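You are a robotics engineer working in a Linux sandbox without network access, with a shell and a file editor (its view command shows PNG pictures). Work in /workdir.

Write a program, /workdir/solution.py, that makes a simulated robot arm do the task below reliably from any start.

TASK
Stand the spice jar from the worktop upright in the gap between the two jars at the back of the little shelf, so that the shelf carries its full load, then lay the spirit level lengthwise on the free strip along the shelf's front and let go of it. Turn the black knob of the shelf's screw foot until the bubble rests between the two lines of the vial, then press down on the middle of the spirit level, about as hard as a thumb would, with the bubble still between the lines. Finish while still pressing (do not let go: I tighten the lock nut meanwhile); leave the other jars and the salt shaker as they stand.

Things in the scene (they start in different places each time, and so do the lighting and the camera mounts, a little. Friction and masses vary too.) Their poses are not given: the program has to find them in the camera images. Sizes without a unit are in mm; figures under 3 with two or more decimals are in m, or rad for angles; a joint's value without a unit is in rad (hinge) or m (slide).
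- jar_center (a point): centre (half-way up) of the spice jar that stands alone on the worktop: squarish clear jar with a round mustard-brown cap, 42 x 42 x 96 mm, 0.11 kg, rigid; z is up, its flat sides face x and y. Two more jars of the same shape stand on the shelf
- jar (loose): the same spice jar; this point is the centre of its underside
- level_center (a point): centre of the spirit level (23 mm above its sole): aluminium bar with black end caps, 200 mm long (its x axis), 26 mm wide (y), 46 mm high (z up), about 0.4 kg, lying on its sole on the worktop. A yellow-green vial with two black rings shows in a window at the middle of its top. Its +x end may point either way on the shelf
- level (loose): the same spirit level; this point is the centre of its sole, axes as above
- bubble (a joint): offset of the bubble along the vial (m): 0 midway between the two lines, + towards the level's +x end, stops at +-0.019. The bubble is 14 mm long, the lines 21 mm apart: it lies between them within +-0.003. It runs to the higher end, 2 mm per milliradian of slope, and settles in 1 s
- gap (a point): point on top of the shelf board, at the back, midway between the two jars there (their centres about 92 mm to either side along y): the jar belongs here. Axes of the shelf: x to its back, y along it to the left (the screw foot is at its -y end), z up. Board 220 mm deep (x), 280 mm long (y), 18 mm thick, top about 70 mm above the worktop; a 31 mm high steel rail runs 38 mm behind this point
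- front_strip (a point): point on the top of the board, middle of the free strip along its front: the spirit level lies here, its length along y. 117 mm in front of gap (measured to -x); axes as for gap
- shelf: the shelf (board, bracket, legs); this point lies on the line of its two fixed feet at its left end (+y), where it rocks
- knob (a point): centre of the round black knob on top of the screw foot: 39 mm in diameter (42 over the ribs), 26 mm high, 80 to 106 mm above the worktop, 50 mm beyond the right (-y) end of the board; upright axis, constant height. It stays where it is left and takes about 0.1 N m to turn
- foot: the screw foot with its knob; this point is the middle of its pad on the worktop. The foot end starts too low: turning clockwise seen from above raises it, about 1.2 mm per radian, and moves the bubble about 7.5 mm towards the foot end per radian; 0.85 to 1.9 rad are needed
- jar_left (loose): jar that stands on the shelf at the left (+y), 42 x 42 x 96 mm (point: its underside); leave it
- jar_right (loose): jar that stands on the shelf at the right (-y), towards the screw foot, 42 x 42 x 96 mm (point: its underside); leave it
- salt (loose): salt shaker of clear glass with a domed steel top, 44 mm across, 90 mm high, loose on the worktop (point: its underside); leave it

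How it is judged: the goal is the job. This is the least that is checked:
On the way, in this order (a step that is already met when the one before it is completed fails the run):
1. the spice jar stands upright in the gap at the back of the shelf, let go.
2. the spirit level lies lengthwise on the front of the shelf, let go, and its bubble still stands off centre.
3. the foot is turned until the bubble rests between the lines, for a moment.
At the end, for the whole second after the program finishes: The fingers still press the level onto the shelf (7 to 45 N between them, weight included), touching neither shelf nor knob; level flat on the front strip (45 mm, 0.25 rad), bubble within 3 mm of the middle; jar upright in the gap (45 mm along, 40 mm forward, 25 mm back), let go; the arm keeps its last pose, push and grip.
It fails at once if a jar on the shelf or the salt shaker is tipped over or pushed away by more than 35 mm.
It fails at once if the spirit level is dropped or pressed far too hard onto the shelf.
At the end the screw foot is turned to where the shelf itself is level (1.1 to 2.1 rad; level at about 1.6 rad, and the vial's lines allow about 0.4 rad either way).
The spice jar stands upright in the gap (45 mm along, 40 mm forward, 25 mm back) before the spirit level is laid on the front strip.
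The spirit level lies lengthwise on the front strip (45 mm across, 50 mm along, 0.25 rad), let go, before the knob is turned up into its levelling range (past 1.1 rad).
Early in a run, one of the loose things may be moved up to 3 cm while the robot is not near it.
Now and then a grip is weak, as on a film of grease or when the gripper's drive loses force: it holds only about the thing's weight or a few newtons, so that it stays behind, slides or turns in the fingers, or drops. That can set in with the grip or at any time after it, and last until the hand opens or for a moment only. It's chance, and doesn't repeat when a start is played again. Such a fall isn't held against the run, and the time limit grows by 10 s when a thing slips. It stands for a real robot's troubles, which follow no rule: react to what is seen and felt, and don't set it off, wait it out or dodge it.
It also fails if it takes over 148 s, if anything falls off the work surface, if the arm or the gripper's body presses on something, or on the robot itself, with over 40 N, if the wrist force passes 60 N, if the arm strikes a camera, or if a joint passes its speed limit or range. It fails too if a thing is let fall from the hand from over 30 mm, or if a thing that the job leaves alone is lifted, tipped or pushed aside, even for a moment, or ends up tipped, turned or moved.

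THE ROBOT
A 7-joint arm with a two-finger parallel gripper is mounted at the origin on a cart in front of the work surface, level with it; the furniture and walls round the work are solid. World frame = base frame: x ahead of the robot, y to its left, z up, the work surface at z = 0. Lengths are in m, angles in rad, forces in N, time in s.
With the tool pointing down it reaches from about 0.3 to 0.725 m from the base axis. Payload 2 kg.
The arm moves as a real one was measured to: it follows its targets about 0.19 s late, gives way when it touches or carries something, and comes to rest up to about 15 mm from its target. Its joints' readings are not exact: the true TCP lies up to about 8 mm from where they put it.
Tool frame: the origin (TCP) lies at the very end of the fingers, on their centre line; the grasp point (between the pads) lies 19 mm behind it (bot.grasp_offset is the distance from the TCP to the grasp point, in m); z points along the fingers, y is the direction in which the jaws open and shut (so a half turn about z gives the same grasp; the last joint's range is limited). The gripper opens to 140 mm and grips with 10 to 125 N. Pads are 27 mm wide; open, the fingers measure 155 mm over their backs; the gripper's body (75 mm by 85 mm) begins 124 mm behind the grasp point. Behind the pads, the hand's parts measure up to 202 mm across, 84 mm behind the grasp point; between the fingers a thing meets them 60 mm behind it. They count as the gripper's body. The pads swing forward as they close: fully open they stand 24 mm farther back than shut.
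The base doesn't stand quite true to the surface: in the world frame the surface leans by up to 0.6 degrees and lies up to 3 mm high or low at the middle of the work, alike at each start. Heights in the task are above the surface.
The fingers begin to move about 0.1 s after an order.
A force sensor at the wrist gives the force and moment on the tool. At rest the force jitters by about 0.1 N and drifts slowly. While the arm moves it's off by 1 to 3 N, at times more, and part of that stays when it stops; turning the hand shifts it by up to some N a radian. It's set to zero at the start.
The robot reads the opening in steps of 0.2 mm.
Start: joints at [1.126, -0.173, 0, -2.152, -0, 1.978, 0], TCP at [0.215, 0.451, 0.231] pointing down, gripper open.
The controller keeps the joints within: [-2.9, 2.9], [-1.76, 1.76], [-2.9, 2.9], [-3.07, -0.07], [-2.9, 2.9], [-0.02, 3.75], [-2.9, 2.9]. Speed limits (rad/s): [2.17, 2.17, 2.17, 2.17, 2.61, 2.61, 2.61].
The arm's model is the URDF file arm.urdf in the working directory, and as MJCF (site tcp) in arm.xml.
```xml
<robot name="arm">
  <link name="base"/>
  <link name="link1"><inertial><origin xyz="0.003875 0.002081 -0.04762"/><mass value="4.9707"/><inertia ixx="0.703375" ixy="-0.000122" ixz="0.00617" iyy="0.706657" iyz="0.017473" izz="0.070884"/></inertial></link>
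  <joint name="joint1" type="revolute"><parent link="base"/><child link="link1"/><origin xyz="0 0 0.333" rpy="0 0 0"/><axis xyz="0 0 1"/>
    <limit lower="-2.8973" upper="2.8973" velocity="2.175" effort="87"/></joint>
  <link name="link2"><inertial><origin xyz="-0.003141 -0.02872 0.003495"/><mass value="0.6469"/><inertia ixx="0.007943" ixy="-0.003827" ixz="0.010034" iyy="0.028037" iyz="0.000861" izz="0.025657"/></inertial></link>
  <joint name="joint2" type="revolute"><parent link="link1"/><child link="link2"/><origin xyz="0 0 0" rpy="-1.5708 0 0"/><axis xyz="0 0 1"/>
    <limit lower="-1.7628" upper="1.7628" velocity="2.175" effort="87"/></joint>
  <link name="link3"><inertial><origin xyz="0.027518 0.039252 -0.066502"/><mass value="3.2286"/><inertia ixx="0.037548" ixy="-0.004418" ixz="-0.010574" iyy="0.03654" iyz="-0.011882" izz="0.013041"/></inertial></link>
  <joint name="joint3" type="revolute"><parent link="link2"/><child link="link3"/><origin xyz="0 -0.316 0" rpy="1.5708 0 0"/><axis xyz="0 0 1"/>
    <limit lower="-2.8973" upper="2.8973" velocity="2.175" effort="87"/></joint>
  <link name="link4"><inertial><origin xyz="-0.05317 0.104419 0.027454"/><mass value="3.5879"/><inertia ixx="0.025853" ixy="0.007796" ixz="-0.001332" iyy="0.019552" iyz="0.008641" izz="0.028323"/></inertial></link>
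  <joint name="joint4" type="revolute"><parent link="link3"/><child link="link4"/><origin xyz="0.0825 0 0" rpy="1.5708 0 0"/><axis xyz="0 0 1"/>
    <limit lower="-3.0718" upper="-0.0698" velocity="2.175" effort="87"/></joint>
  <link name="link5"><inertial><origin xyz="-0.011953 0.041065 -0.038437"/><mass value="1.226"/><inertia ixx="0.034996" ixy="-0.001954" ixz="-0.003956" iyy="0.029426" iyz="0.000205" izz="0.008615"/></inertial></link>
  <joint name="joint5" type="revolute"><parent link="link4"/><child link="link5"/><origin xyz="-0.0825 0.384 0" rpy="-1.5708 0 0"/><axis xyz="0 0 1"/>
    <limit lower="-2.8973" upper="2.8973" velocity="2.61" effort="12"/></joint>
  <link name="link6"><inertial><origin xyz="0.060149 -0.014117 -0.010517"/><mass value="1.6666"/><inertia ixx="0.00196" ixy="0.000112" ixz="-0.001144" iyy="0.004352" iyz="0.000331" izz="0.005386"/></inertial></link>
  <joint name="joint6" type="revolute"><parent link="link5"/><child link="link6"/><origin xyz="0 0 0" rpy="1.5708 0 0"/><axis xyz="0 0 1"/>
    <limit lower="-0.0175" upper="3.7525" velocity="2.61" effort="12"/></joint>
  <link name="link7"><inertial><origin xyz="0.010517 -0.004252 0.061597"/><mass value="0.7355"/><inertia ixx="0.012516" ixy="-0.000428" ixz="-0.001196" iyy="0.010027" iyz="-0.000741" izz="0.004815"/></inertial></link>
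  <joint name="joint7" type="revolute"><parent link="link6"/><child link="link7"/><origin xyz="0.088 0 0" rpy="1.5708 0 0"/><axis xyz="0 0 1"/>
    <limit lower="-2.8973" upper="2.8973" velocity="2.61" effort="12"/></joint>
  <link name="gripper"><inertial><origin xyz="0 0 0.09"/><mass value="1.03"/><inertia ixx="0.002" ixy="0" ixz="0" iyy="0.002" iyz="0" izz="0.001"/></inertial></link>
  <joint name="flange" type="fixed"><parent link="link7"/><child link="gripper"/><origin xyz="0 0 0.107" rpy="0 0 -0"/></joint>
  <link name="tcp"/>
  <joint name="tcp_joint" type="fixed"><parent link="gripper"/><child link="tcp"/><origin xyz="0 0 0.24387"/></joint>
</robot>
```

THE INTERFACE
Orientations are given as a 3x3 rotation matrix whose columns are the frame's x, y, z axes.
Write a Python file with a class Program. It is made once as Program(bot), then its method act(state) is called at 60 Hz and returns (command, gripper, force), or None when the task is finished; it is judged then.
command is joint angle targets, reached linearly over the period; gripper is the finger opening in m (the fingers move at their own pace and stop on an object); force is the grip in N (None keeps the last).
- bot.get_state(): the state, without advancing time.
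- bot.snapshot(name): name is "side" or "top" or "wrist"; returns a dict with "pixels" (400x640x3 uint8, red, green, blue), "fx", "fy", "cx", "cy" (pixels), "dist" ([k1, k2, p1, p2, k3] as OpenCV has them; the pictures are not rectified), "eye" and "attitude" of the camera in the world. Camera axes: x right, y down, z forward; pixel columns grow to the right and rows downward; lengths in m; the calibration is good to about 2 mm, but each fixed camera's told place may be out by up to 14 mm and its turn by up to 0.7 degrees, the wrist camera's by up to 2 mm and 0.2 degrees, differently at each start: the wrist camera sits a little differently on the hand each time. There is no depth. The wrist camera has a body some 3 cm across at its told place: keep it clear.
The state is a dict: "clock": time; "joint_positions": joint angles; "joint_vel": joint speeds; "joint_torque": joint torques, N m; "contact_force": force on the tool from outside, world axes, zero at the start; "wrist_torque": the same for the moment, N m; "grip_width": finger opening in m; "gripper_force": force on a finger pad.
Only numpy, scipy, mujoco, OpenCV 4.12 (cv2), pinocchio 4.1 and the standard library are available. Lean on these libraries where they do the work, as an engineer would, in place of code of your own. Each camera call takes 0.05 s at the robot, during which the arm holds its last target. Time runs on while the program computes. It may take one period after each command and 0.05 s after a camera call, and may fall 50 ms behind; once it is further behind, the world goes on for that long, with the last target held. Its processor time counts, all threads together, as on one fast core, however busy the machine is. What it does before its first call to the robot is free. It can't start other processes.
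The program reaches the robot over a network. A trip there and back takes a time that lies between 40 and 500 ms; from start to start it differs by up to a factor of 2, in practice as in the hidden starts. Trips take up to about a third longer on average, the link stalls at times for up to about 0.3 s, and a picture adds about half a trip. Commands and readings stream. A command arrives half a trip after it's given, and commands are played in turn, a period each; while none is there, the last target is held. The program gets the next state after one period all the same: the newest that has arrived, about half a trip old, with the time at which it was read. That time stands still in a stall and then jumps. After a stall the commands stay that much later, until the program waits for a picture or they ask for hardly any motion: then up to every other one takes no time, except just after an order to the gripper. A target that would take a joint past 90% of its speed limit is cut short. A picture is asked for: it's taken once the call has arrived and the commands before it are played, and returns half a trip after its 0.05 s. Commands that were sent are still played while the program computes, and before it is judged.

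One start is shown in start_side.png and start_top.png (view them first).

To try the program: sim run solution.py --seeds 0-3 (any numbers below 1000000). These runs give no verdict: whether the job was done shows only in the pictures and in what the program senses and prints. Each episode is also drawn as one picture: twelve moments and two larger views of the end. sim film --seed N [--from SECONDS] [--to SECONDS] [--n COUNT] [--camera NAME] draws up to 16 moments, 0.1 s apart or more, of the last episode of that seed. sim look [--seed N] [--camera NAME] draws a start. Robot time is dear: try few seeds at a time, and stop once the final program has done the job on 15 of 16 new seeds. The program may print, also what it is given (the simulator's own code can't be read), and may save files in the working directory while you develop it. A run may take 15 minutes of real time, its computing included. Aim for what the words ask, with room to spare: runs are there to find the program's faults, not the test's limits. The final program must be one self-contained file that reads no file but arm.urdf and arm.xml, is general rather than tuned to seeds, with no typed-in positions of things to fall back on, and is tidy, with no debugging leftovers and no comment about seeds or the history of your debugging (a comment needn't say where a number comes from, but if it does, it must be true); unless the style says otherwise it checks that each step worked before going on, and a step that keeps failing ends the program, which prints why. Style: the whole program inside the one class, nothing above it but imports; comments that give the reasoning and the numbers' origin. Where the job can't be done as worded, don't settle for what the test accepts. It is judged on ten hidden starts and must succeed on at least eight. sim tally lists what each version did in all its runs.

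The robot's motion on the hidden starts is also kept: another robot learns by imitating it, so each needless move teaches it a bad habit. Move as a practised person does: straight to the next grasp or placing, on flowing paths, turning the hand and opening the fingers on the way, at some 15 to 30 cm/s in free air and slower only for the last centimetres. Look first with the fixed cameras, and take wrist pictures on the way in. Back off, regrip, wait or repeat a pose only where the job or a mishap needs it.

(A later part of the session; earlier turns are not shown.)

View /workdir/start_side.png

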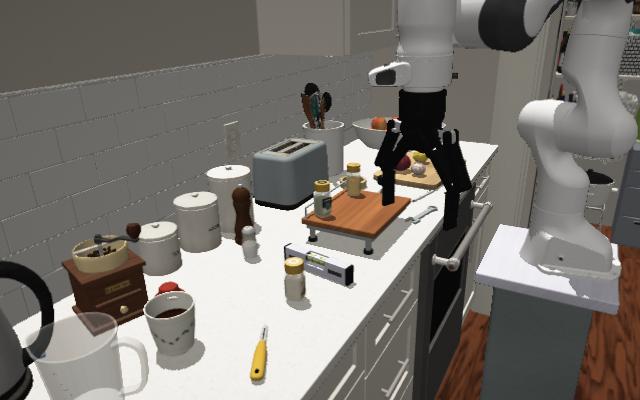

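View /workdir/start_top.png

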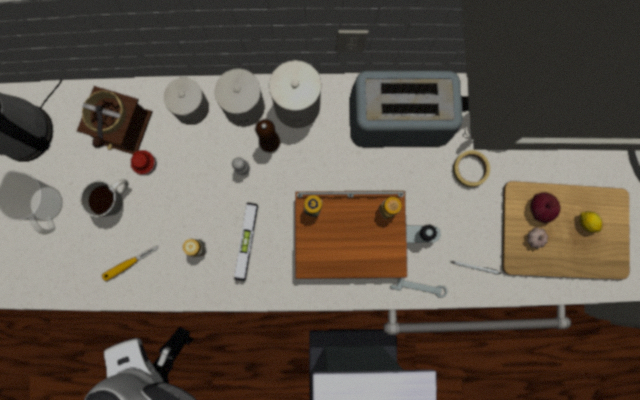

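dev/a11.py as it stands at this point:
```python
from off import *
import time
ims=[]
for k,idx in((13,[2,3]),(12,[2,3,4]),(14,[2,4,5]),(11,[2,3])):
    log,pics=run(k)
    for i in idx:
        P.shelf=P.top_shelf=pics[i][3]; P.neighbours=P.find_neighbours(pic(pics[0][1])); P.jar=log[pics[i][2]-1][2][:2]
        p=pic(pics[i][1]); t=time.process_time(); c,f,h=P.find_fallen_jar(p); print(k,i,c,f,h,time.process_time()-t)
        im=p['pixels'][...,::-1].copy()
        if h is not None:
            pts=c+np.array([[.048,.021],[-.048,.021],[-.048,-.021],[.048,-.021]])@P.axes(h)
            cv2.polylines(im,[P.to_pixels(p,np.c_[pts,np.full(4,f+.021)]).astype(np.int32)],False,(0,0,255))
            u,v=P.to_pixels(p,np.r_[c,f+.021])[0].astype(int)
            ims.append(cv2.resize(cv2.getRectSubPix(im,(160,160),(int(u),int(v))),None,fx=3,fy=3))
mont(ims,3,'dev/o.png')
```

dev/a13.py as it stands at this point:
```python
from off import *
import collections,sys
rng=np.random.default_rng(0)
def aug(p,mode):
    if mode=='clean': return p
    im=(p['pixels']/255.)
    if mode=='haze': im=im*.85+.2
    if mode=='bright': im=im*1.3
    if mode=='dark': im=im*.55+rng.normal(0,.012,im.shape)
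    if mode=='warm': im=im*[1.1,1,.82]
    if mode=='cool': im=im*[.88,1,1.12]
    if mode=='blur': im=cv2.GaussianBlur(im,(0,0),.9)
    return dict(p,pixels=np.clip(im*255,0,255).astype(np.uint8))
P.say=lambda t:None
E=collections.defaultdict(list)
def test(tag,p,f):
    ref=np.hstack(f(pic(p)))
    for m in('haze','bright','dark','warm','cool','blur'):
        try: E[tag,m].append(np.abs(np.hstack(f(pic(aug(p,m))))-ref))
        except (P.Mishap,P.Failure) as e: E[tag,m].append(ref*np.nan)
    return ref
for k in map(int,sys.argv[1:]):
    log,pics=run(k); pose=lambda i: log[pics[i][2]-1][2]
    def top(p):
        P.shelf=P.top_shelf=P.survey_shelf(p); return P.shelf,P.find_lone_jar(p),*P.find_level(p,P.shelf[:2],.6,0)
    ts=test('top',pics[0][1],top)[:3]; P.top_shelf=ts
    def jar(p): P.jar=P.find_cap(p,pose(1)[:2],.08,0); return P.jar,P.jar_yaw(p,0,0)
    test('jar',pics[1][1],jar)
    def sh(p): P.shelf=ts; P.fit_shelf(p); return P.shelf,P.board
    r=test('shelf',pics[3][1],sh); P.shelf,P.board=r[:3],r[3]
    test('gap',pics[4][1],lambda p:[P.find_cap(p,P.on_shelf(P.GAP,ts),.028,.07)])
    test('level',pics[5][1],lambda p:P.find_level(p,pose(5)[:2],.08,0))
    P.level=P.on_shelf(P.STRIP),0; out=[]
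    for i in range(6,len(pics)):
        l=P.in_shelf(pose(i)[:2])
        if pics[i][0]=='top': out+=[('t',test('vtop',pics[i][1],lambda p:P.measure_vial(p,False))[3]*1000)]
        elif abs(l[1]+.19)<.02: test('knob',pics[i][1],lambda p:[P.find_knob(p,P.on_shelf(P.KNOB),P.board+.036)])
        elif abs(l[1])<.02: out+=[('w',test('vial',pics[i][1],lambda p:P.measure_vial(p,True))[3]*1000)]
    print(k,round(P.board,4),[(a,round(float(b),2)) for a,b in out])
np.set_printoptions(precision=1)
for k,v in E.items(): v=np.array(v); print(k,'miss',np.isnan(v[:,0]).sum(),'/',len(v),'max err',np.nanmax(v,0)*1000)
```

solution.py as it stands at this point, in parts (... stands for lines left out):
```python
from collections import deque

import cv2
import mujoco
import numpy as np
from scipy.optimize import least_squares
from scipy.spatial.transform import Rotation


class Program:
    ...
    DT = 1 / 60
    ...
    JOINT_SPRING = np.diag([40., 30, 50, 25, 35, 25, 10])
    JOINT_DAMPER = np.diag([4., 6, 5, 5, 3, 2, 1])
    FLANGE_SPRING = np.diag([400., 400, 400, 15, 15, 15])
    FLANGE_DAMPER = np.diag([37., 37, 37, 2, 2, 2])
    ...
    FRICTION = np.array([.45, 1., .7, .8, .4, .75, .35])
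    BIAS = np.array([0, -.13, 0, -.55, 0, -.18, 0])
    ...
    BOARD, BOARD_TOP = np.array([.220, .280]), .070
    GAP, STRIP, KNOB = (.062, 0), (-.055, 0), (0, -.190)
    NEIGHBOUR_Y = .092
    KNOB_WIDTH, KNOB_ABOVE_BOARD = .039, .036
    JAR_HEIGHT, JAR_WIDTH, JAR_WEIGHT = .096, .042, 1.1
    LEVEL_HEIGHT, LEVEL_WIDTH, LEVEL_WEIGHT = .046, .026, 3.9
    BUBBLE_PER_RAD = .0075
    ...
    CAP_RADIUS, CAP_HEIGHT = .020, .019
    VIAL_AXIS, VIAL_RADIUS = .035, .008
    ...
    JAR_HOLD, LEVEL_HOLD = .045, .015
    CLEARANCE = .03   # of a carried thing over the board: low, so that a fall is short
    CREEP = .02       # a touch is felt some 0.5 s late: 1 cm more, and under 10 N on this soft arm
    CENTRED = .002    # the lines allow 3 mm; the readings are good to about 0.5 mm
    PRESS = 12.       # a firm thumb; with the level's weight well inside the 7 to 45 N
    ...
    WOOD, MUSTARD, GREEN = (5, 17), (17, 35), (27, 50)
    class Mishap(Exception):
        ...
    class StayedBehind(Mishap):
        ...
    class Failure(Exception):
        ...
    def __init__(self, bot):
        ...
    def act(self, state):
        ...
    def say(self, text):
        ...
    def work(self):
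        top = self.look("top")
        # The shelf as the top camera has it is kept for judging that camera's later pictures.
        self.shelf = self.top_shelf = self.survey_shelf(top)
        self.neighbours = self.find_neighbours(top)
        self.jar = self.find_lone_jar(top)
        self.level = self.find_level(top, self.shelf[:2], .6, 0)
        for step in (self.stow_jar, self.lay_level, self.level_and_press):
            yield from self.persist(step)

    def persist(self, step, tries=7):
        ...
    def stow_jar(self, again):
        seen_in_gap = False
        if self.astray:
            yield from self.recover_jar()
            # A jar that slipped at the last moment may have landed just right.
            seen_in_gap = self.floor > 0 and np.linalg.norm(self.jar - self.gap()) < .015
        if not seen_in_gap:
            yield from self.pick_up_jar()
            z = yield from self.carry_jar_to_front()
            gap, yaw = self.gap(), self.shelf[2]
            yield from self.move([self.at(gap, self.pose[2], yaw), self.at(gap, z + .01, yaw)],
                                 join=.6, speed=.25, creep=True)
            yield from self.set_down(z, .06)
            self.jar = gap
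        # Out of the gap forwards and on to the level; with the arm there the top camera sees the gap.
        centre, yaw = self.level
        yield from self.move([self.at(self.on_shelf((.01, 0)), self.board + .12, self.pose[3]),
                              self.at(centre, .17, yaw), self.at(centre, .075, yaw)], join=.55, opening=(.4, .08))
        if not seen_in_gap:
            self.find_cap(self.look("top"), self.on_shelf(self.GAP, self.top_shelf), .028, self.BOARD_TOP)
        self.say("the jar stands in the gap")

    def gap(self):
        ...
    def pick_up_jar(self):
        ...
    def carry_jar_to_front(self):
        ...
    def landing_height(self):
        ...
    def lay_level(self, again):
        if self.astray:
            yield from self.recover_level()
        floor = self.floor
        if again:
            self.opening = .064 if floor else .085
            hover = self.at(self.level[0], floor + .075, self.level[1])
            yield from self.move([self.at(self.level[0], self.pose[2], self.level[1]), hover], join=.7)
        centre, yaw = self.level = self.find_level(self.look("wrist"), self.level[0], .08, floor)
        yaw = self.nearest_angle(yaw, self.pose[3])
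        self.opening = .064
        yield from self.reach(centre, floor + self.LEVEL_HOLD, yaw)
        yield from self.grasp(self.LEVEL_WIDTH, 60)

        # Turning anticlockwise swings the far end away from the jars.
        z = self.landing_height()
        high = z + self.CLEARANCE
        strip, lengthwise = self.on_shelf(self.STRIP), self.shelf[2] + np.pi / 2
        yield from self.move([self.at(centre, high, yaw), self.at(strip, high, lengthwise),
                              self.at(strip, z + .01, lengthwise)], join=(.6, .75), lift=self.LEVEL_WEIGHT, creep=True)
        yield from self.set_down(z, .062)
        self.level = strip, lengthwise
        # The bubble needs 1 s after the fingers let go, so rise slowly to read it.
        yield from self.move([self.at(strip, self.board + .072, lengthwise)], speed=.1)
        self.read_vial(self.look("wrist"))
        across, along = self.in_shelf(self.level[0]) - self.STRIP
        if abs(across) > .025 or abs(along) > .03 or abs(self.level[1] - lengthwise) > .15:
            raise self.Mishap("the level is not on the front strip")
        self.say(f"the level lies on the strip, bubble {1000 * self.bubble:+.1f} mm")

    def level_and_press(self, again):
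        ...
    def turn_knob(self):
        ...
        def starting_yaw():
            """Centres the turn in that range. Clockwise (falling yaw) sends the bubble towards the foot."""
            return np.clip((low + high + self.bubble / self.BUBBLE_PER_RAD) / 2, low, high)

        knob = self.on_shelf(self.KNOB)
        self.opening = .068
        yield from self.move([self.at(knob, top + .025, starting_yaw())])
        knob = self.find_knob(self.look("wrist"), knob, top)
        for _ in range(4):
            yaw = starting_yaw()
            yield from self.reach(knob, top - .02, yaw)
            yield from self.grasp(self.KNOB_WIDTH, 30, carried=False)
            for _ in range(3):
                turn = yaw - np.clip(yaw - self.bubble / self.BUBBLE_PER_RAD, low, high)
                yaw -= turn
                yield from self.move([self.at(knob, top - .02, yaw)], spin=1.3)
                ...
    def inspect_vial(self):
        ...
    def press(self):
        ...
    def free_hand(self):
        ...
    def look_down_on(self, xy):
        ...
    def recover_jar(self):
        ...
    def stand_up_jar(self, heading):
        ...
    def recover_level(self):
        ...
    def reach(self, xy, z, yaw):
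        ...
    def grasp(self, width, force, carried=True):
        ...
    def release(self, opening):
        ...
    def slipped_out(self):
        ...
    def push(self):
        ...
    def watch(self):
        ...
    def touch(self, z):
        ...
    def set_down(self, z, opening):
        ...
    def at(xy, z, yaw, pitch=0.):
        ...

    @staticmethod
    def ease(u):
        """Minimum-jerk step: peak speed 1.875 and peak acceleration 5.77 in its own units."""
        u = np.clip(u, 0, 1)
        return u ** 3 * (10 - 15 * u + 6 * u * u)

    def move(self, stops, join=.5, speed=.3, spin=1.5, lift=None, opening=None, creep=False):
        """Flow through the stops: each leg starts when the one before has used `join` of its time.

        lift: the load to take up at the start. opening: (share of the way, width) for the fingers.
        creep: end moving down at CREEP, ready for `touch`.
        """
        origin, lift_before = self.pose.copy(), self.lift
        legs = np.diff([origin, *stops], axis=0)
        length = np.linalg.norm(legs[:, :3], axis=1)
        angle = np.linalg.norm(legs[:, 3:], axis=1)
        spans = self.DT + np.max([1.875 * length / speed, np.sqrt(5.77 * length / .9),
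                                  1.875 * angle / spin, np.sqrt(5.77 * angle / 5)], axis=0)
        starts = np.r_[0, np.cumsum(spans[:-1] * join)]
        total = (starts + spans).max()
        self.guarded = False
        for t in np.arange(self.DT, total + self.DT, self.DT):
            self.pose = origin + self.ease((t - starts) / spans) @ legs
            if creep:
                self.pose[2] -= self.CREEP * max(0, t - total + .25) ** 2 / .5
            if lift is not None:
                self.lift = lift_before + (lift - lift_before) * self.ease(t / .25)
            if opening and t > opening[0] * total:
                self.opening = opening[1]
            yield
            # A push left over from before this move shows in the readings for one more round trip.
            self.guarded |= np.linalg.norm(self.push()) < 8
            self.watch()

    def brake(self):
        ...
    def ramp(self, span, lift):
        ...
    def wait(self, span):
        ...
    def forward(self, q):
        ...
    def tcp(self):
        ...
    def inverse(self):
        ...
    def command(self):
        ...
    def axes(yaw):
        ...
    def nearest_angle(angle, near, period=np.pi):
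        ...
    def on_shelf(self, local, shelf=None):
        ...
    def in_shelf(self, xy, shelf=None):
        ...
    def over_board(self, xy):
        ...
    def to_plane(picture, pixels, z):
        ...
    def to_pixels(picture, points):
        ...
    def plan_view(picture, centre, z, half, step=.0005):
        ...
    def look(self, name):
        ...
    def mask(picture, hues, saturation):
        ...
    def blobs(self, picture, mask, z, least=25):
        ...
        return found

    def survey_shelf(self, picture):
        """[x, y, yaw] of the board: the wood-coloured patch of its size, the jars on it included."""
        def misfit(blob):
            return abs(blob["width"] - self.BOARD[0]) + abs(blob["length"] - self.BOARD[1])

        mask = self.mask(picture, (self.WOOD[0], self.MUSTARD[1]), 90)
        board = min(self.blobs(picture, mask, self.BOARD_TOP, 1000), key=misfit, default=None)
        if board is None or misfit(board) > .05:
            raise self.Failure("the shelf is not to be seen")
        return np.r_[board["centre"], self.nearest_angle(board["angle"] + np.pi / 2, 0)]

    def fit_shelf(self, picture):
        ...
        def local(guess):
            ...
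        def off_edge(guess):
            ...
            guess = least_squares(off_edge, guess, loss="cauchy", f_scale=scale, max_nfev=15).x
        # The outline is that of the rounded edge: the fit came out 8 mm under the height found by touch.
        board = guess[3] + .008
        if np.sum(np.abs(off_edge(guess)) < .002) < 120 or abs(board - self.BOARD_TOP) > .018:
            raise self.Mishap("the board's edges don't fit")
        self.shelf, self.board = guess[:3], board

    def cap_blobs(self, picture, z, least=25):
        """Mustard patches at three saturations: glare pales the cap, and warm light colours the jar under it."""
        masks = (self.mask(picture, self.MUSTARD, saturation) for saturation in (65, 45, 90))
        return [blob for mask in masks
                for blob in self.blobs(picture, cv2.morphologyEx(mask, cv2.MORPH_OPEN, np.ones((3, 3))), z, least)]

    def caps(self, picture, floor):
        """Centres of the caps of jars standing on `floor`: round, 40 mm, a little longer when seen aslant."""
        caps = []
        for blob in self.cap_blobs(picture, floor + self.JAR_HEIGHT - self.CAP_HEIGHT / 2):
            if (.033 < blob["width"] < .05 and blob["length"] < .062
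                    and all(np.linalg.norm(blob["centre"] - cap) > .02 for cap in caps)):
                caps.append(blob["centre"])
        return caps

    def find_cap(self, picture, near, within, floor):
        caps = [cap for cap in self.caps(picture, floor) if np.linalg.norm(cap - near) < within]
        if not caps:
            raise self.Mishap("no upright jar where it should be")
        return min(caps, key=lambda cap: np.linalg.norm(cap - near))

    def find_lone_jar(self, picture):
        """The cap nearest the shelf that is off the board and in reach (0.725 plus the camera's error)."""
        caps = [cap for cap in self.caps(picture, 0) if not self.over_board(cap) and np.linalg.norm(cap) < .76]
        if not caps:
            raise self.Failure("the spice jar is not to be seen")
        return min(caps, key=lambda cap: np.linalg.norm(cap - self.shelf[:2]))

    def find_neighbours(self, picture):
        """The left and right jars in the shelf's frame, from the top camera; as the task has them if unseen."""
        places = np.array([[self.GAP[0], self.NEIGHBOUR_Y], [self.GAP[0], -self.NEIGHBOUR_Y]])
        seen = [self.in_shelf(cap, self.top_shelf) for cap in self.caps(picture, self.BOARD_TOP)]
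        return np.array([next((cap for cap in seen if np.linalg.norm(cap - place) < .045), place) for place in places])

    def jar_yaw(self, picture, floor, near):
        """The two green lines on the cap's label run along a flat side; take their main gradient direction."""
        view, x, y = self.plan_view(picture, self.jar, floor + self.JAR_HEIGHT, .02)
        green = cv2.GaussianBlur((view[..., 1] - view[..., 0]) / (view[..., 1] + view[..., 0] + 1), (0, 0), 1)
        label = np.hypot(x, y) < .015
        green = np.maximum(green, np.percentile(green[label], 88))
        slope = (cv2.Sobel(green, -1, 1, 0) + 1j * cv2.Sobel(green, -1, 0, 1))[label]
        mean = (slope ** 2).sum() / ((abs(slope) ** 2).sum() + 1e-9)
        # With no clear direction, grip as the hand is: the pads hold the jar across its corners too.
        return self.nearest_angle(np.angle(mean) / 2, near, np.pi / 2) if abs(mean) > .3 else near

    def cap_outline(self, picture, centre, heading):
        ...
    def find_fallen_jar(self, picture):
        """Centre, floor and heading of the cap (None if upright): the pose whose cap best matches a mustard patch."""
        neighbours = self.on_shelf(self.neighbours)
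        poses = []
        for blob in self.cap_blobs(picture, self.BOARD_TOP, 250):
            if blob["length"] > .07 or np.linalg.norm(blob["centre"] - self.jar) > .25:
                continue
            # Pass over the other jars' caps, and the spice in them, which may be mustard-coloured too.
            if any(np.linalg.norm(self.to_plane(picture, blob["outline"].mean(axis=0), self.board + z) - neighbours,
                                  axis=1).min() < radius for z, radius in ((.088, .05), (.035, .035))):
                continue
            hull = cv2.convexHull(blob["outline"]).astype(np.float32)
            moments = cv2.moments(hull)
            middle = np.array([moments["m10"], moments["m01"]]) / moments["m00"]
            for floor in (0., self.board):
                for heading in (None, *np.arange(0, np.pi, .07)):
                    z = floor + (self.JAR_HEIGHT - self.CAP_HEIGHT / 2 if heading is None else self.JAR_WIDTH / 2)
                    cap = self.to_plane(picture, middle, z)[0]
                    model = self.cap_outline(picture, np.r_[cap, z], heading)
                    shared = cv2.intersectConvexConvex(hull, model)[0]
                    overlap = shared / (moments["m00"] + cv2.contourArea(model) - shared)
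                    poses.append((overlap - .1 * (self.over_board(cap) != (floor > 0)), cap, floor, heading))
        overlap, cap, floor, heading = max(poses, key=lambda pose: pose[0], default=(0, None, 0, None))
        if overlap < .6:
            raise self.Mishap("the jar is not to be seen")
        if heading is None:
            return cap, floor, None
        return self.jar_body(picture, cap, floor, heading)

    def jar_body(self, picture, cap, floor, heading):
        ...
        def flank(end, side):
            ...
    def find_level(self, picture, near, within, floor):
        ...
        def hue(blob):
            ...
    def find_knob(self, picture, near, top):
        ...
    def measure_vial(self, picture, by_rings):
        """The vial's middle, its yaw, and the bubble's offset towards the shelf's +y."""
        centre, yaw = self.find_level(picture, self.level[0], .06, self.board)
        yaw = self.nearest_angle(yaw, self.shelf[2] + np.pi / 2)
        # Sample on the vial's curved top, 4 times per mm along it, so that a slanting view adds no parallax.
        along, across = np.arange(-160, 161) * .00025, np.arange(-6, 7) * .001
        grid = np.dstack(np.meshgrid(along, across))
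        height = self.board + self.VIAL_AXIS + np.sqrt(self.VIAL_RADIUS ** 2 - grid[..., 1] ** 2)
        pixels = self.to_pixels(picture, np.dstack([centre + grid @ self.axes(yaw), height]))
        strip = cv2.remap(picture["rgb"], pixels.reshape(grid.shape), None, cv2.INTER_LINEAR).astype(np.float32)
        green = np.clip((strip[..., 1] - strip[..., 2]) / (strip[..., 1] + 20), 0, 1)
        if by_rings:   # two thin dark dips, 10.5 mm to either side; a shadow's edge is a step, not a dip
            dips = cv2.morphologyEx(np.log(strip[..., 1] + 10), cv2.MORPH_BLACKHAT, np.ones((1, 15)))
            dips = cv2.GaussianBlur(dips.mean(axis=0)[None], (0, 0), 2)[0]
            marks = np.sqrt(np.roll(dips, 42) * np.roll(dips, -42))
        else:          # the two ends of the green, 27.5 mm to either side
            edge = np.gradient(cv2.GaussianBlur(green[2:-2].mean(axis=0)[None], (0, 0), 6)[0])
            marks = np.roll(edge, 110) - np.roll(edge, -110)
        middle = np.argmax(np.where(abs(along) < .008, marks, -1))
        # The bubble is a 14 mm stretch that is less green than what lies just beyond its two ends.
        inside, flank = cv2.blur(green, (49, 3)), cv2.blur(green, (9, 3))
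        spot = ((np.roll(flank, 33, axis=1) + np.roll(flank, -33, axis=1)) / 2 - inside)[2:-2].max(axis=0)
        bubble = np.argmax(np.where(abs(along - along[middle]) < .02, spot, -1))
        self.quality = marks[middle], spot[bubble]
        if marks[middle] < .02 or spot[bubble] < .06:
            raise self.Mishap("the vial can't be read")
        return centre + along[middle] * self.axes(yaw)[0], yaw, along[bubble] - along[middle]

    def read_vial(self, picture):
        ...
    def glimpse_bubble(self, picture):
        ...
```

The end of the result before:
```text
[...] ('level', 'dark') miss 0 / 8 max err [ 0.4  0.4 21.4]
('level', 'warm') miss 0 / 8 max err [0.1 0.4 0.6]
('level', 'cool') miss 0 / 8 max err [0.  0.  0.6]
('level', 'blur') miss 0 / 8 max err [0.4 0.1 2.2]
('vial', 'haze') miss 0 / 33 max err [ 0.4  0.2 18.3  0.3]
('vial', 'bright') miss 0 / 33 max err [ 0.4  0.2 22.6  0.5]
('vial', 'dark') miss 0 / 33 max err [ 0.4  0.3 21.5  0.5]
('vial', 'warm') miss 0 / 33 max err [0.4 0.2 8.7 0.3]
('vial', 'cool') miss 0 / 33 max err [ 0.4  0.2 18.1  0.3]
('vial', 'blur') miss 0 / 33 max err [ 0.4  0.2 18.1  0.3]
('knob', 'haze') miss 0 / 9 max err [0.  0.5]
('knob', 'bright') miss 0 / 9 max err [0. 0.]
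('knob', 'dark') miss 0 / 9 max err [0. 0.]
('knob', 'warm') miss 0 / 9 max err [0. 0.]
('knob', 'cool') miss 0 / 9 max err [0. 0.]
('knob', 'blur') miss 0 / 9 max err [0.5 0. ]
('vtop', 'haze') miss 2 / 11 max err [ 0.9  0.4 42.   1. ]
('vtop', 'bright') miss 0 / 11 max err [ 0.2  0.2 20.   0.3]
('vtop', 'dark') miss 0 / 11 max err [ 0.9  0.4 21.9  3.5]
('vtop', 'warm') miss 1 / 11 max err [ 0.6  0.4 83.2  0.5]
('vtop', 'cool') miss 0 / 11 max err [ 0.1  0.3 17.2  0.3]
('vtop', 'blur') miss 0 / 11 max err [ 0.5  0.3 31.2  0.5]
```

```bash
cd /workdir; cat > dev/edit8.py <<'E'
s=open('solution.py').read()
def rep(a,b,n=1):
    global s
    assert s.count(a)>=1,a
    s=s.replace(a,b)
def between(a,b,new):
    global s
    i=s.index(a); j=s.index(b,i); s=s[:i]+new+s[j:]
between("    def cap_blobs","    def jar_yaw",'''    def cap_blobs(self, picture, z, least=25):
        """Mustard patches at three saturations in turn: glare pales the cap, warm light colours the jar under it."""
        for saturation in (65, 90, 45):
            mask = cv2.morphologyEx(self.mask(picture, self.MUSTARD, saturation), cv2.MORPH_OPEN, np.ones((2, 2)))
            yield self.blobs(picture, mask, z, least)

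    def find_cap(self, picture, near, within, floor):
        """The nearest jar standing on `floor`. Its cap is round, 40 mm, and a little longer when seen aslant."""
        for blobs in self.cap_blobs(picture, floor + self.JAR_HEIGHT - self.CAP_HEIGHT / 2):
            caps = [blob["centre"] for blob in blobs if .033 < blob["width"] < .05 and blob["length"] < .062]
            caps = [cap for cap in caps if np.linalg.norm(cap - near) < within and (floor or not self.over_board(cap))]
            if caps:
                return min(caps, key=lambda cap: np.linalg.norm(cap - near))
        raise self.Mishap("no upright jar is to be seen")

    def find_neighbours(self, picture):
        """The left and right jars in the shelf's frame, from the top camera; as the task has them if unseen."""
        places = np.array([[self.GAP[0], self.NEIGHBOUR_Y], [self.GAP[0], -self.NEIGHBOUR_Y]])
        for place in places:
            with suppress(self.Mishap):
                cap = self.find_cap(picture, self.on_shelf(place, self.top_shelf), .045, self.BOARD_TOP)
                place[:] = self.in_shelf(cap, self.top_shelf)
        return places

''')
rep("from collections import deque\n","from collections import deque\nfrom contextlib import suppress\nfrom itertools import chain\n")
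rep("for blob in self.cap_blobs(picture, self.BOARD_TOP, 250):","for blob in chain(*self.cap_blobs(picture, self.BOARD_TOP, 250)):")
rep('''        self.jar = self.find_lone_jar(top)
        self.level = self.find_level(top, self.shelf[:2], .6, 0)
''','''        self.jar = self.find_cap(top, self.shelf[:2], .55, 0)
        self.level = self.find_level(top, self.shelf[:2], .55, 0)
''')
rep('''        centre, yaw = self.level
        yield from self.move([self.at(self.on_shelf((.01''','''        # That camera's error, now known from the board, applies to the level too.
        centre, yaw = self.level[0] + (self.shelf - self.top_shelf)[:2], self.level[1]
        yield from self.move([self.at(self.on_shelf((.01''')
rep('''        self.say("the jar stands in the gap")''','''        self.level = centre, yaw
        self.say("the jar stands in the gap")''')
rep("        self.quality = marks[middle], spot[bubble]\n","")
rep("speed=.3, spin=1.5,","speed=.3, spin=1.3,")
rep("yaw)], spin=1.3)","yaw)])")
rep("self.MUSTARD[1]), 90)","self.MUSTARD[1]), 70)")
open('solution.py','w').write(s)
E
python3 dev/edit8.py; sed -i 's/P.find_lone_jar(p)/P.find_cap(p,P.shelf[:2],.55,0)/; s/except (P.Mishap,P.Failure) as e:/& print(tag,m,e);/' dev/a13.py;  python3 dev/a13.py 5 6 7 8 9 10 17 18 | grep -E "top|gap|jar"; python3 dev/a11.py; cat -n solution.py | sed -n 1,480p
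```

```text
vtop haze the level's vial is not to be seen
vtop haze the level's vial is not to be seen
vtop warm the level's vial is not to be seen
('top', 'haze') miss 0 / 8 max err [ 2.   0.7 11.1  1.2  4.9  1.1  0.8 75.7]
('top', 'bright') miss 0 / 8 max err [ 1.3  0.1  3.   1.2  1.2  0.1  0.3 31.1]
('top', 'dark') miss 0 / 8 max err [ 3.2  0.6  5.4  0.7  2.5  0.1  1.3 61.5]
('top', 'warm') miss 0 / 8 max err [2.1 0.8 6.5 1.6 0.9 1.3 0.2 5.5]
('top', 'cool') miss 0 / 8 max err [ 1.3  0.1  2.7  1.6  1.2  0.   0.2 31.1]
('top', 'blur') miss 0 / 8 max err [ 1.7  0.5  9.   1.3  2.3  0.1  0.4 62.3]
('jar', 'haze') miss 0 / 8 max err [ 0.8  0.4 15.7]
('jar', 'bright') miss 0 / 8 max err [ 0.2  0.4 26.1]
('jar', 'dark') miss 0 / 8 max err [  0.3   0.4 397.6]
('jar', 'warm') miss 0 / 8 max err [ 0.2  0.4 13.8]
('jar', 'cool') miss 0 / 8 max err [ 0.4  0.4 31. ]
('jar', 'blur') miss 0 / 8 max err [ 0.3  0.7 75. ]
('gap', 'haze') miss 0 / 8 max err [2.3 2.4]
('gap', 'bright') miss 0 / 8 max err [0.6 1.2]
('gap', 'dark') miss 0 / 8 max err [1.8 3. ]
('gap', 'warm') miss 0 / 8 max err [2.  1.2]
('gap', 'cool') miss 0 / 8 max err [0.6 1.4]
('gap', 'blur') miss 0 / 8 max err [1.7 0.8]
('vtop', 'haze') miss 2 / 11 max err [ 0.9  0.4 42.   1. ]
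('vtop', 'bright') miss 0 / 11 max err [ 0.2  0.2 20.   0.3]
('vtop', 'dark') miss 0 / 11 max err [ 0.9  0.4 21.9  3.5]
('vtop', 'warm') miss 1 / 11 max err [ 0.6  0.4 83.2  0.5]
('vtop', 'cool') miss 0 / 11 max err [ 0.1  0.3 17.2  0.3]
('vtop', 'blur') miss 0 / 11 max err [ 0.5  0.3 31.2  0.5]
13 2 [0.4492 0.0177] 0.07 4.681592653589793 0.03610890599999994
13 3 [0.4192 0.0752] 0.07 None 0.02792693299999982
12 2 [0.4094 0.4347] 0.0 2.45 0.05629751399999994
12 3 [0.4136 0.4335] 0.0 2.45 0.03286566599999996
12 4 [0.4398 0.1111] 0.07 None 0.0280811700000001
14 2 [0.4369 0.4539] 0.0 3.08 0.033321237000000004
14 4 [0.4889 0.0914] 0.07 4.611592653589794 0.03352089700000005
14 5 [0.4785 0.1032] 0.07 None 0.028799164000000044
11 2 [0.4617 0.4593] 0.0 2.66 0.05753281399999999
11 3 [0.4628 0.0674] 0.07 None 0.028199909999999884
     1	from collections import deque
     2	from contextlib import suppress
     3	from itertools import chain
     4	
     5	import cv2
     6	import mujoco
     7	import numpy as np
     8	from scipy.optimize import least_squares
     9	from scipy.spatial.transform import Rotation
    10	
    11	
    12	class Program:
    13	    """Load the little shelf, level it with its screw foot, and press on the spirit level.
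    14	
    15	    The job is one generator that yields once per control period. It moves `pose`, the wanted
    16	    [x, y, z, yaw, pitch] of the TCP (pitch is about the jaws' axis; 0 points straight down), and
    17	    `command` turns that into joint targets. The top camera gives the layout to within some 3 cm;
    18	    every grasp and placing is then aimed from a wrist picture, which shares the error of the
    19	    joints' readings with the fingers and so cancels it. Units are m, rad, N and s.
    20	    """
    21	
    22	    DT = 1 / 60
    23	
    24	    # The arm acts as joint springs plus a Cartesian spring at the flange. These are round values
    25	    # near a least-squares fit of its logged joint torques in free air.
    26	    JOINT_SPRING = np.diag([40., 30, 50, 25, 35, 25, 10])
    27	    JOINT_DAMPER = np.diag([4., 6, 5, 5, 3, 2, 1])
    28	    FLANGE_SPRING = np.diag([400., 400, 400, 15, 15, 15])
    29	    FLANGE_DAMPER = np.diag([37., 37, 37, 2, 2, 2])
    30	    # Torque to keep a joint sliding: a little under the logged values, so that it never runs ahead.
    31	    # Joints 3 and 5 hardly move with the tool upright; theirs are estimates.
    32	    FRICTION = np.array([.45, 1., .7, .8, .4, .75, .35])
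    33	    BIAS = np.array([0, -.13, 0, -.55, 0, -.18, 0])
    34	
    35	    # Sizes from the task. Places on the shelf are (x, y) from the board's centre; the gap's x was
    36	    # measured in top pictures, and the strip lies the task's 117 mm in front of it.
    37	    BOARD, BOARD_TOP = np.array([.220, .280]), .070
    38	    GAP, STRIP, KNOB = (.062, 0), (-.055, 0), (0, -.190)
    39	    NEIGHBOUR_Y = .092
    40	    KNOB_WIDTH, KNOB_ABOVE_BOARD = .039, .036
    41	    JAR_HEIGHT, JAR_WIDTH, JAR_WEIGHT = .096, .042, 1.1
    42	    LEVEL_HEIGHT, LEVEL_WIDTH, LEVEL_WEIGHT = .046, .026, 3.9
    43	    BUBBLE_PER_RAD = .0075
    44	    # Estimated from pictures.
    45	    CAP_RADIUS, CAP_HEIGHT = .020, .019
    46	    VIAL_AXIS, VIAL_RADIUS = .035, .008
    47	
    48	    # Fingertips above a thing's underside: deep enough for a long slide before it is lost, yet the
    49	    # palm (79 mm behind the tips) clears the jar and the tips clear the worktop despite an 11 mm error.
    50	    JAR_HOLD, LEVEL_HOLD = .045, .015
    51	    CLEARANCE = .03   # of a carried thing over the board: low, so that a fall is short
    52	    CREEP = .02       # a touch is felt some 0.5 s late: 1 cm more, and under 10 N on this soft arm
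    53	    CENTRED = .002    # the lines allow 3 mm; the readings are good to about 0.5 mm
    54	    PRESS = 12.       # a firm thumb; with the level's weight well inside the 7 to 45 N
    55	
    56	    # OpenCV hues after balancing the worktop to grey; they hold in the arm's shadow. Measured medians:
    57	    # wood 12 to 14, cap 19 to 29, vial 32 to 38. Bright light shifts cap and vial towards each other's
    58	    # range, so shape tells those two apart.
    59	    WOOD, MUSTARD, GREEN = (5, 17), (17, 35), (27, 50)
    60	
    61	    class Mishap(Exception):
    62	        """A step went wrong; it may be tried again."""
    63	
    64	    class StayedBehind(Mishap):
    65	        """The grip failed right where the thing was picked up."""
    66	
    67	    class Failure(Exception):
    68	        """The job can't be finished."""
    69	
    70	    def __init__(self, bot):
    71	        self.bot = bot
    72	        self.model = mujoco.MjModel.from_xml_path("arm.xml")
    73	        self.data = mujoco.MjData(self.model)
    74	        self.state = bot.get_state()
    75	        self.q = self.state["joint_positions"].copy()
    76	        self.joint_speed, self.joint_accel, self.sliding = np.zeros((3, 7))
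    77	        position, attitude = self.forward(self.q)
    78	        self.pose = np.r_[position, np.arctan2(attitude[1, 0], attitude[0, 0]), 0]
    79	        self.velocity = np.zeros(5)
    80	        self.lift = 0.              # upward force the hand is to exert
    81	        self.tare = np.zeros(3)     # wrist force at rest with an empty hand
    82	        self.opening, self.grip = .14, 40.
    83	        self.held = None            # finger opening on the thing held
    84	        self.taken_from = None      # pose at which it was gripped
    85	        self.forces = deque([np.zeros(3)], maxlen=5)
    86	        self.floor = 0.             # height of what the thing to be picked up stands on
    87	        self.astray = False         # whether that thing has to be searched for
    88	        self.guarded = False        # whether a push on the hand counts as a knock
    89	        self.board = self.BOARD_TOP
    90	        self.job = self.work()
    91	
    92	    def act(self, state):
    93	        self.state = state
    94	        self.forces.append(state["contact_force"])
    95	        before = self.pose.copy()
    96	        try:
    97	            next(self.job)
    98	        except StopIteration:
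    99	            return None
   100	        except (self.Failure, self.Mishap) as why:
   101	            self.say(f"giving up: {why}")
   102	            return None
   103	        self.velocity = (self.pose - before) / self.DT
   104	        return self.command(), self.opening, self.grip
   105	
   106	    def say(self, text):
   107	        print(f"{self.state['clock']:5.1f} s  {text}")
   108	
   109	    # ------------------------------------------------------------------ the job
   110	
   111	    def work(self):
   112	        top = self.look("top")
   113	        # The shelf as the top camera has it is kept for judging that camera's later pictures.
   114	        self.shelf = self.top_shelf = self.survey_shelf(top)
   115	        self.neighbours = self.find_neighbours(top)
   116	        self.jar = self.find_cap(top, self.shelf[:2], .55, 0)
   117	        self.level = self.find_level(top, self.shelf[:2], .55, 0)
   118	        for step in (self.stow_jar, self.lay_level, self.level_and_press):
   119	            yield from self.persist(step)
   120	
   121	    def persist(self, step, tries=7):
   122	        self.floor, self.astray = 0., False
   123	        for attempt in range(tries):
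   124	            try:
   125	                if attempt:
   126	                    yield from self.free_hand()
   127	                yield from step(attempt > 0)
   128	                return
   129	            except self.Mishap as what:
   130	                self.say(f"{step.__name__}: {what}")
   131	                self.astray |= not isinstance(what, self.StayedBehind)
   132	        yield from self.brake()
   133	        raise self.Failure(f"{step.__name__} failed {tries} times")
   134	
   135	    def stow_jar(self, again):
   136	        seen_in_gap = False
   137	        if self.astray:
   138	            yield from self.recover_jar()
   139	            # A jar that slipped at the last moment may have landed just right.
   140	            seen_in_gap = self.floor > 0 and np.linalg.norm(self.jar - self.gap()) < .015
   141	        if not seen_in_gap:
   142	            yield from self.pick_up_jar()
   143	            z = yield from self.carry_jar_to_front()
   144	            gap, yaw = self.gap(), self.shelf[2]
   145	            yield from self.move([self.at(gap, self.pose[2], yaw), self.at(gap, z + .01, yaw)],
   146	                                 join=.6, speed=.25, creep=True)
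   147	            yield from self.set_down(z, .06)
   148	            self.jar = gap
   149	        # Out of the gap forwards and on to the level; with the arm there the top camera sees the gap.
   150	        # That camera's error, now known from the board, applies to the level too.
   151	        centre, yaw = self.level[0] + (self.shelf - self.top_shelf)[:2], self.level[1]
   152	        yield from self.move([self.at(self.on_shelf((.01, 0)), self.board + .12, self.pose[3]),
   153	                              self.at(centre, .17, yaw), self.at(centre, .075, yaw)], join=.55, opening=(.4, .08))
   154	        if not seen_in_gap:
   155	            self.find_cap(self.look("top"), self.on_shelf(self.GAP, self.top_shelf), .028, self.BOARD_TOP)
   156	        self.level = centre, yaw
   157	        self.say("the jar stands in the gap")
   158	
   159	    def gap(self):
   160	        return self.on_shelf((self.GAP[0], np.clip(self.neighbours[:, 1].mean(), -.015, .015)))
   161	
   162	    def pick_up_jar(self):
   163	        floor, yaw = self.floor, self.shelf[2]
   164	        # Look from just over the cap: the jar may have been moved while the hand was farther off.
   165	        self.opening = .095
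   166	        yield from self.move([self.at(self.jar, floor + .14, yaw), self.at(self.jar, floor + .112, yaw)], join=.65)
   167	        picture = self.look("wrist")
   168	        self.jar = self.find_cap(picture, self.jar, .06 if floor else .08, floor)
   169	        self.opening = .07 if floor else .08
   170	        yield from self.reach(self.jar, floor + self.JAR_HOLD, self.jar_yaw(picture, floor, yaw))
   171	        if not floor:
   172	            # While the fingers close there is time to see whether a jar on the shelf was moved.
   173	            self.opening = 0.
   174	            yield
   175	            self.neighbours = self.find_neighbours(self.look("top"))
   176	        yield from self.grasp(self.JAR_WIDTH, 40)
   177	
   178	    def carry_jar_to_front(self):
   179	        """Go round in front of the left jar, not over it, and fix the board's pose from there.
   180	
   181	        Returns the TCP height at which the jar will meet the board.
   182	        """
   183	        z = self.landing_height()
   184	        high, yaw = z + self.CLEARANCE, self.shelf[2]
   185	        stops = [self.at(self.jar, high, self.pose[3]), self.at(self.on_shelf((-.05, 0)), high, yaw)]
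   186	        if not self.floor:
   187	            stops.insert(1, self.at(self.on_shelf((-.055, .17)), high, yaw))
   188	        yield from self.move(stops, join=(.5, .65)[:len(stops) - 1], lift=self.JAR_WEIGHT)
   189	        self.fit_shelf(self.look("wrist"))
   190	        return z
   191	
   192	    def landing_height(self):
   193	        """TCP height at which the thing just gripped will stand on the board."""
   194	        return self.tcp()[2] + (0 if self.floor else self.BOARD_TOP)
   195	
   196	    def lay_level(self, again):
   197	        if self.astray:
   198	            yield from self.recover_level()
   199	        floor = self.floor
   200	        if again:
   201	            self.opening = .064 if floor else .085
   202	            hover = self.at(self.level[0], floor + .075, self.level[1])
   203	            yield from self.move([self.at(self.level[0], self.pose[2], self.level[1]), hover], join=.7)
   204	        centre, yaw = self.level = self.find_level(self.look("wrist"), self.level[0], .08, floor)
   205	        yaw = self.nearest_angle(yaw, self.pose[3])
   206	        self.opening = .064
   207	        yield from self.reach(centre, floor + self.LEVEL_HOLD, yaw)
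   208	        yield from self.grasp(self.LEVEL_WIDTH, 60)
   209	
   210	        # Turning anticlockwise swings the far end away from the jars.
   211	        z = self.landing_height()
   212	        high = z + self.CLEARANCE
   213	        strip, lengthwise = self.on_shelf(self.STRIP), self.shelf[2] + np.pi / 2
   214	        yield from self.move([self.at(centre, high, yaw), self.at(strip, high, lengthwise),
   215	                              self.at(strip, z + .01, lengthwise)], join=(.6, .75), lift=self.LEVEL_WEIGHT, creep=True)
   216	        yield from self.set_down(z, .062)
   217	        self.level = strip, lengthwise
   218	        # The bubble needs 1 s after the fingers let go, so rise slowly to read it.
   219	        yield from self.move([self.at(strip, self.board + .072, lengthwise)], speed=.1)
   220	        self.read_vial(self.look("wrist"))
   221	        across, along = self.in_shelf(self.level[0]) - self.STRIP
   222	        if abs(across) > .025 or abs(along) > .03 or abs(self.level[1] - lengthwise) > .15:
   223	            raise self.Mishap("the level is not on the front strip")
   224	        self.say(f"the level lies on the strip, bubble {1000 * self.bubble:+.1f} mm")
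   225	
   226	    def level_and_press(self, again):
   227	        if again:
   228	            yield from self.inspect_vial()
   229	        if not again or abs(self.bubble) > self.CENTRED:
   230	            yield from self.turn_knob()
   231	            yield from self.inspect_vial()
   232	            if abs(self.bubble) > self.CENTRED:
   233	                raise self.Mishap(f"the bubble is still {1000 * self.bubble:+.1f} mm off")
   234	        yield from self.press()
   235	
   236	    def turn_knob(self):
   237	        top = self.board + self.KNOB_ABOVE_BOARD
   238	        # Between these yaws the hand's wide parts stay off the right jar, which stands taller than the knob.
   239	        low, high = self.shelf[2] - .4, self.shelf[2] + 2.
   240	
   241	        def starting_yaw():
   242	            """Centres the turn in that range. Clockwise (falling yaw) sends the bubble towards the foot."""
   243	            return np.clip((low + high + self.bubble / self.BUBBLE_PER_RAD) / 2, low, high)
   244	
   245	        knob = self.on_shelf(self.KNOB)
   246	        self.opening = .068
   247	        yield from self.move([self.at(knob, top + .025, starting_yaw())])
   248	        knob = self.find_knob(self.look("wrist"), knob, top)
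   249	        for _ in range(4):
   250	            yaw = starting_yaw()
   251	            yield from self.reach(knob, top - .02, yaw)
   252	            yield from self.grasp(self.KNOB_WIDTH, 30, carried=False)
   253	            for _ in range(3):
   254	                turn = yaw - np.clip(yaw - self.bubble / self.BUBBLE_PER_RAD, low, high)
   255	                yaw -= turn
   256	                yield from self.move([self.at(knob, top - .02, yaw)])
   257	                # The vial is out of the wrist camera's view, but the top camera sees it past the arm.
   258	                yield from self.wait(.8)
   259	                before, seen = self.bubble, self.glimpse_bubble(self.look("top"))
   260	                # If it was hidden, leave the verdict to the wrist picture that comes next.
   261	                self.bubble = 0. if seen is None else seen
   262	                self.say(f"turned {turn:.2f} rad, bubble " + ("hidden" if seen is None else f"{1000 * seen:+.1f} mm"))
   263	                centred = abs(self.bubble) < self.CENTRED - .0003
   264	                # A bubble that came less than half-way means slipping fingers or no room to turn: grip anew.
   265	                if centred or abs(self.bubble) > abs(before) / 2:
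   266	                    break
   267	            yield from self.release(.062)
   268	            if centred:
   269	                return
   270	        raise self.Mishap("the knob does not bring the bubble to the middle")
   271	
   272	    def inspect_vial(self):
   273	        """Bring the fingertips over the level's middle, one to each side of the lines, and read the vial."""
   274	        top = self.board + self.LEVEL_HEIGHT
   275	        yield from self.move([self.at(self.pose[:2], top + .026, self.pose[3]),
   276	                              self.at(self.level[0], top + .022, self.shelf[2])], join=.6, opening=(.5, .036))
   277	        self.read_vial(self.look("wrist"))
   278	
   279	    def press(self):
   280	        # The two tips straddle the lines: their push acts at the middle and the bubble stays in view.
   281	        top = self.board + self.LEVEL_HEIGHT
   282	        yield from self.move([self.at(self.level[0], top + .008, self.shelf[2])], creep=True)
   283	        yield from self.touch(top)
   284	        if abs(self.pose[2] - top) > .015:
   285	            raise self.Mishap("the fingers missed the top of the level")
   286	        lift = -self.PRESS
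   287	        for _ in range(3):
   288	            yield from self.ramp(.5, lift)
   289	            yield from self.wait(.5)
   290	            picture = self.look("wrist")
   291	            force = self.push()[2]
   292	            if abs(force - self.PRESS) < 5:
   293	                break
   294	            lift = np.clip(lift + force - self.PRESS, -2 * self.PRESS, 0)
   295	        else:
   296	            raise self.Mishap(f"the push is {force:.0f} N")
   297	        self.read_vial(picture)
   298	        if abs(self.bubble) > .0025:
   299	            raise self.Mishap(f"under the push the bubble is {1000 * self.bubble:+.1f} mm off")
   300	        self.say(f"done: pressing with {force:.0f} N, bubble {1000 * self.bubble:+.1f} mm")
   301	
   302	    # ------------------------------------------------------------------ after a mishap
   303	
   304	    def free_hand(self):
   305	        """Stop; put a thing that is still in the fingers back where it came from; open the hand."""
   306	        yield from self.brake()
   307	        home, self.taken_from = self.taken_from, None
   308	        if self.held and home is not None:
   309	            # The readings must catch up to tell whether it is still there.
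   310	            deadline = self.state["clock"] + .6
   311	            while not self.slipped_out() and self.state["clock"] < deadline:
   312	                yield
   313	            if not self.slipped_out() and np.linalg.norm(home - self.pose) > .01:
   314	                above = home + [0, 0, max(self.pose[2] - home[2], .01), 0, 0]
   315	                yield from self.move([above, home + [0, 0, .01, 0, 0]], join=.8, speed=.2, creep=True)
   316	                yield from self.touch(home[2])
   317	                yield from self.release(.064)
   318	                # Up far enough for the tips to clear the jar, the taller of the two things.
   319	                yield from self.move([self.at(home[:2], self.pose[2] + .065, home[3])], lift=0)
   320	        self.opening, self.held = max(self.opening, .064), None
   321	        yield from self.ramp(.25, 0)
   322	
   323	    def look_down_on(self, xy):
   324	        """A wrist picture from above the jars' tops, with the fingers wide apart and out of the way."""
   325	        z = self.board + .135
   326	        yield from self.move([self.at(self.pose[:2], z, self.pose[3]), self.at(xy, z, self.pose[3])],
   327	                             join=.7, opening=(.7, .14))
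   328	        yield from self.wait(.3)
   329	        return self.look("wrist")
   330	
   331	    def recover_jar(self):
   332	        """Find the jar, and stand it up if it lies."""
   333	        for _ in range(3):
   334	            picture = yield from self.look_down_on(self.jar)
   335	            self.jar, self.floor, heading = self.find_fallen_jar(picture)
   336	            if heading is None:
   337	                self.astray = False
   338	                return
   339	            self.say("the jar lies on its side")
   340	            yield from self.stand_up_jar(heading)
   341	        raise self.Mishap("the jar won't stand")
   342	
   343	    def stand_up_jar(self, heading):
   344	        """Lay the jar along the empty strip, take it from 45 degrees over its cap, and swing to the other 45."""
   345	        yaw = self.nearest_angle(heading, self.shelf[2])
   346	        cap_side = np.sign(np.cos(heading - yaw))   # +1: the cap points along the tool's x
   347	        self.opening = .075
   348	        yield from self.move([self.at(self.jar, self.pose[2], yaw), self.at(self.jar, self.floor + .017, yaw)],
   349	                             join=.75, speed=.22)
   350	        yield from self.grasp(self.JAR_WIDTH, 40)
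   351	        z = yield from self.carry_jar_to_front()
   352	        spot, along = self.on_shelf(self.STRIP), self.shelf[2] + np.pi / 2
   353	        yield from self.move([self.at(spot, self.pose[2], along), self.at(spot, z + .01, along)], join=.75, creep=True)
   354	        yield from self.set_down(z, .062)
   355	        self.jar, self.floor = spot, self.board
   356	        z, lean = self.pose[2] + .003, cap_side * np.pi / 4
   357	        yield from self.move([self.at(spot, z, along, -lean)], spin=.9)
   358	        yield from self.grasp(self.JAR_WIDTH, 40)
   359	        z += (self.JAR_HEIGHT - self.JAR_WIDTH) / 2
   360	        yield from self.move([self.at(spot, z + .03, along, -lean), self.at(spot, z + .03, along, lean),
   361	                              self.at(spot, z + .018, along, lean)],
   362	                             join=(.6, .9), spin=.9, lift=self.JAR_WEIGHT, creep=True)
   363	        yield from self.set_down(z, .066)
   364	        yield from self.move([self.at(spot, self.pose[2], along)], spin=.9)
   365	
   366	    def recover_level(self):
   367	        """Find the level, on the board or on the worktop."""
   368	        picture = yield from self.look_down_on(self.level[0])
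   369	        on_board = self.over_board(self.find_level(picture, self.level[0], .25, self.board)[0])
   370	        self.floor = self.board if on_board else 0.
   371	        centre, yaw = self.find_level(picture, self.level[0], .3, self.floor)
   372	        self.level, self.astray = (centre, self.nearest_angle(yaw, self.shelf[2] + np.pi / 3)), False
   373	
   374	    # ------------------------------------------------------------------ handling
   375	
   376	    def reach(self, xy, z, yaw):
   377	        yield from self.move([self.at(xy, self.pose[2], yaw), self.at(xy, z, yaw)], join=.4, speed=.16)
   378	
   379	    def grasp(self, width, force, carried=True):
   380	        for _ in range(3):
   381	            self.opening, self.grip, stopped = 0., force, 0
   382	            for _ in range(120):
   383	                yield
   384	                found = self.state["grip_width"]
   385	                # The pads give about 2 mm; across its corners the jar is some 8 mm wider.
   386	                fits = -.007 < found - width < .012
   387	                stopped += fits
   388	                if self.state["gripper_force"] > .8 * force or stopped > 20 or found < .005:
   389	                    break
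   390	            if not fits:
   391	                raise self.Mishap(f"the fingers closed to {1000 * found:.0f} mm, not {1000 * width:.0f}")
   392	            if self.state["gripper_force"] > .6 * force:
   393	                self.held, self.taken_from = found, self.pose.copy() if carried else None
   394	                return
   395	            self.say("weak grip: gripping anew")
   396	            self.opening = width + .02
   397	            for _ in range(120):
   398	                yield
   399	                if self.state["grip_width"] > width + .014:
   400	                    break
   401	        raise self.Mishap("the grip stays weak")
   402	
   403	    def release(self, opening):
   404	        # Orders are played in turn, so no reading is needed: 0.1 s to start, 0.15 s for up to 4 cm.
   405	        self.opening, self.held = opening, None
   406	        yield from self.wait(.25)
   407	
   408	    def slipped_out(self):
   409	        return self.state["grip_width"] < self.held - .008
   410	
   411	    def push(self):
   412	        """Force on the hand from outside. The median drops the one-reading spike of a first touch."""
   413	        return np.median(self.forces, axis=0) - self.tare
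   414	
   415	    def watch(self):
   416	        """Raise a Mishap when the readings show a lost thing, a failing grip or a knock."""
   417	        if self.held and self.taken_from is not None:
   418	            here = self.tcp()
   419	            # Only near the start is it worth going back; later the goal is as near a place to put it down.
   420	            if self.state["gripper_force"] < .4 * self.grip and np.linalg.norm(here - self.taken_from[:3]) < .07:
   421	                raise self.StayedBehind("the grip failed at the lift")
   422	            if self.slipped_out():
   423	                # It fell about where the hand was when this reading was taken.
   424	                if self.held > (self.JAR_WIDTH + self.LEVEL_WIDTH) / 2:
   425	                    self.jar = here[:2]
   426	                else:
   427	                    self.level = here[:2], self.level[1]
   428	                self.held = None
   429	                raise self.Mishap("it slipped out of the fingers")
   430	        # Speeding up the hand alone shows as up to about 4 N, with the level 9 N.
   431	        if self.guarded and np.linalg.norm(self.push()) > (20 if self.held else 12):
   432	            raise self.Mishap("the hand ran into something")
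   433	
   434	    def touch(self, z):
   435	        """Creep down until the hand pushes on something that is expected at TCP height z, then rest there."""
   436	        while True:
   437	            above = self.tcp()[2] - z
   438	            if above > .008:                    # late readings of the way down show the hand's inertia
   439	                needed = 7
   440	            elif above < -.009 and self.held:   # it rides up in a weak grip: losing its weight is all that shows
   441	                needed = -.3 * self.lift
   442	            else:                               # about 2.5 N more than in free air, 3.5 N with the level
   443	                needed = 2 - .6 * self.lift
   444	            if self.push()[2] > needed:
   445	                break
   446	            if self.pose[2] < z - .045:
   447	                raise self.Mishap("nothing to rest on")
   448	            self.pose[2] -= self.CREEP * self.DT
   449	            yield
   450	            self.watch()
   451	        # Take up the target's lead without treating that as a motion to be fed forward.
   452	        self.pose[2] = self.tcp()[2]
   453	        self.q, self.joint_speed, self.lift = self.inverse(), np.zeros(7), -2.
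   454	
   455	    def set_down(self, z, opening):
   456	        yield from self.touch(z)
   457	        yield from self.ramp(.1, 0)
   458	        yield from self.release(opening)
   459	
   460	    # ------------------------------------------------------------------ motion
   461	
   462	    @staticmethod
   463	    def at(xy, z, yaw, pitch=0.):
   464	        return np.r_[xy, z, yaw, pitch]
   465	
   466	    @staticmethod
   467	    def ease(u):
   468	        """Minimum-jerk step: peak speed 1.875 and peak acceleration 5.77 in its own units."""
   469	        u = np.clip(u, 0, 1)
   470	        return u ** 3 * (10 - 15 * u + 6 * u * u)
   471	
   472	    def move(self, stops, join=.5, speed=.3, spin=1.3, lift=None, opening=None, creep=False):
   473	        """Flow through the stops: each leg starts when the one before has used `join` of its time.
   474	
   475	        lift: the load to take up at the start. opening: (share of the way, width) for the fingers.
   476	        creep: end moving down at CREEP, ready for `touch`.
   477	        """
   478	        origin, lift_before = self.pose.copy(), self.lift
   479	        legs = np.diff([origin, *stops], axis=0)
   480	        length = np.linalg.norm(legs[:, :3], axis=1)
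```

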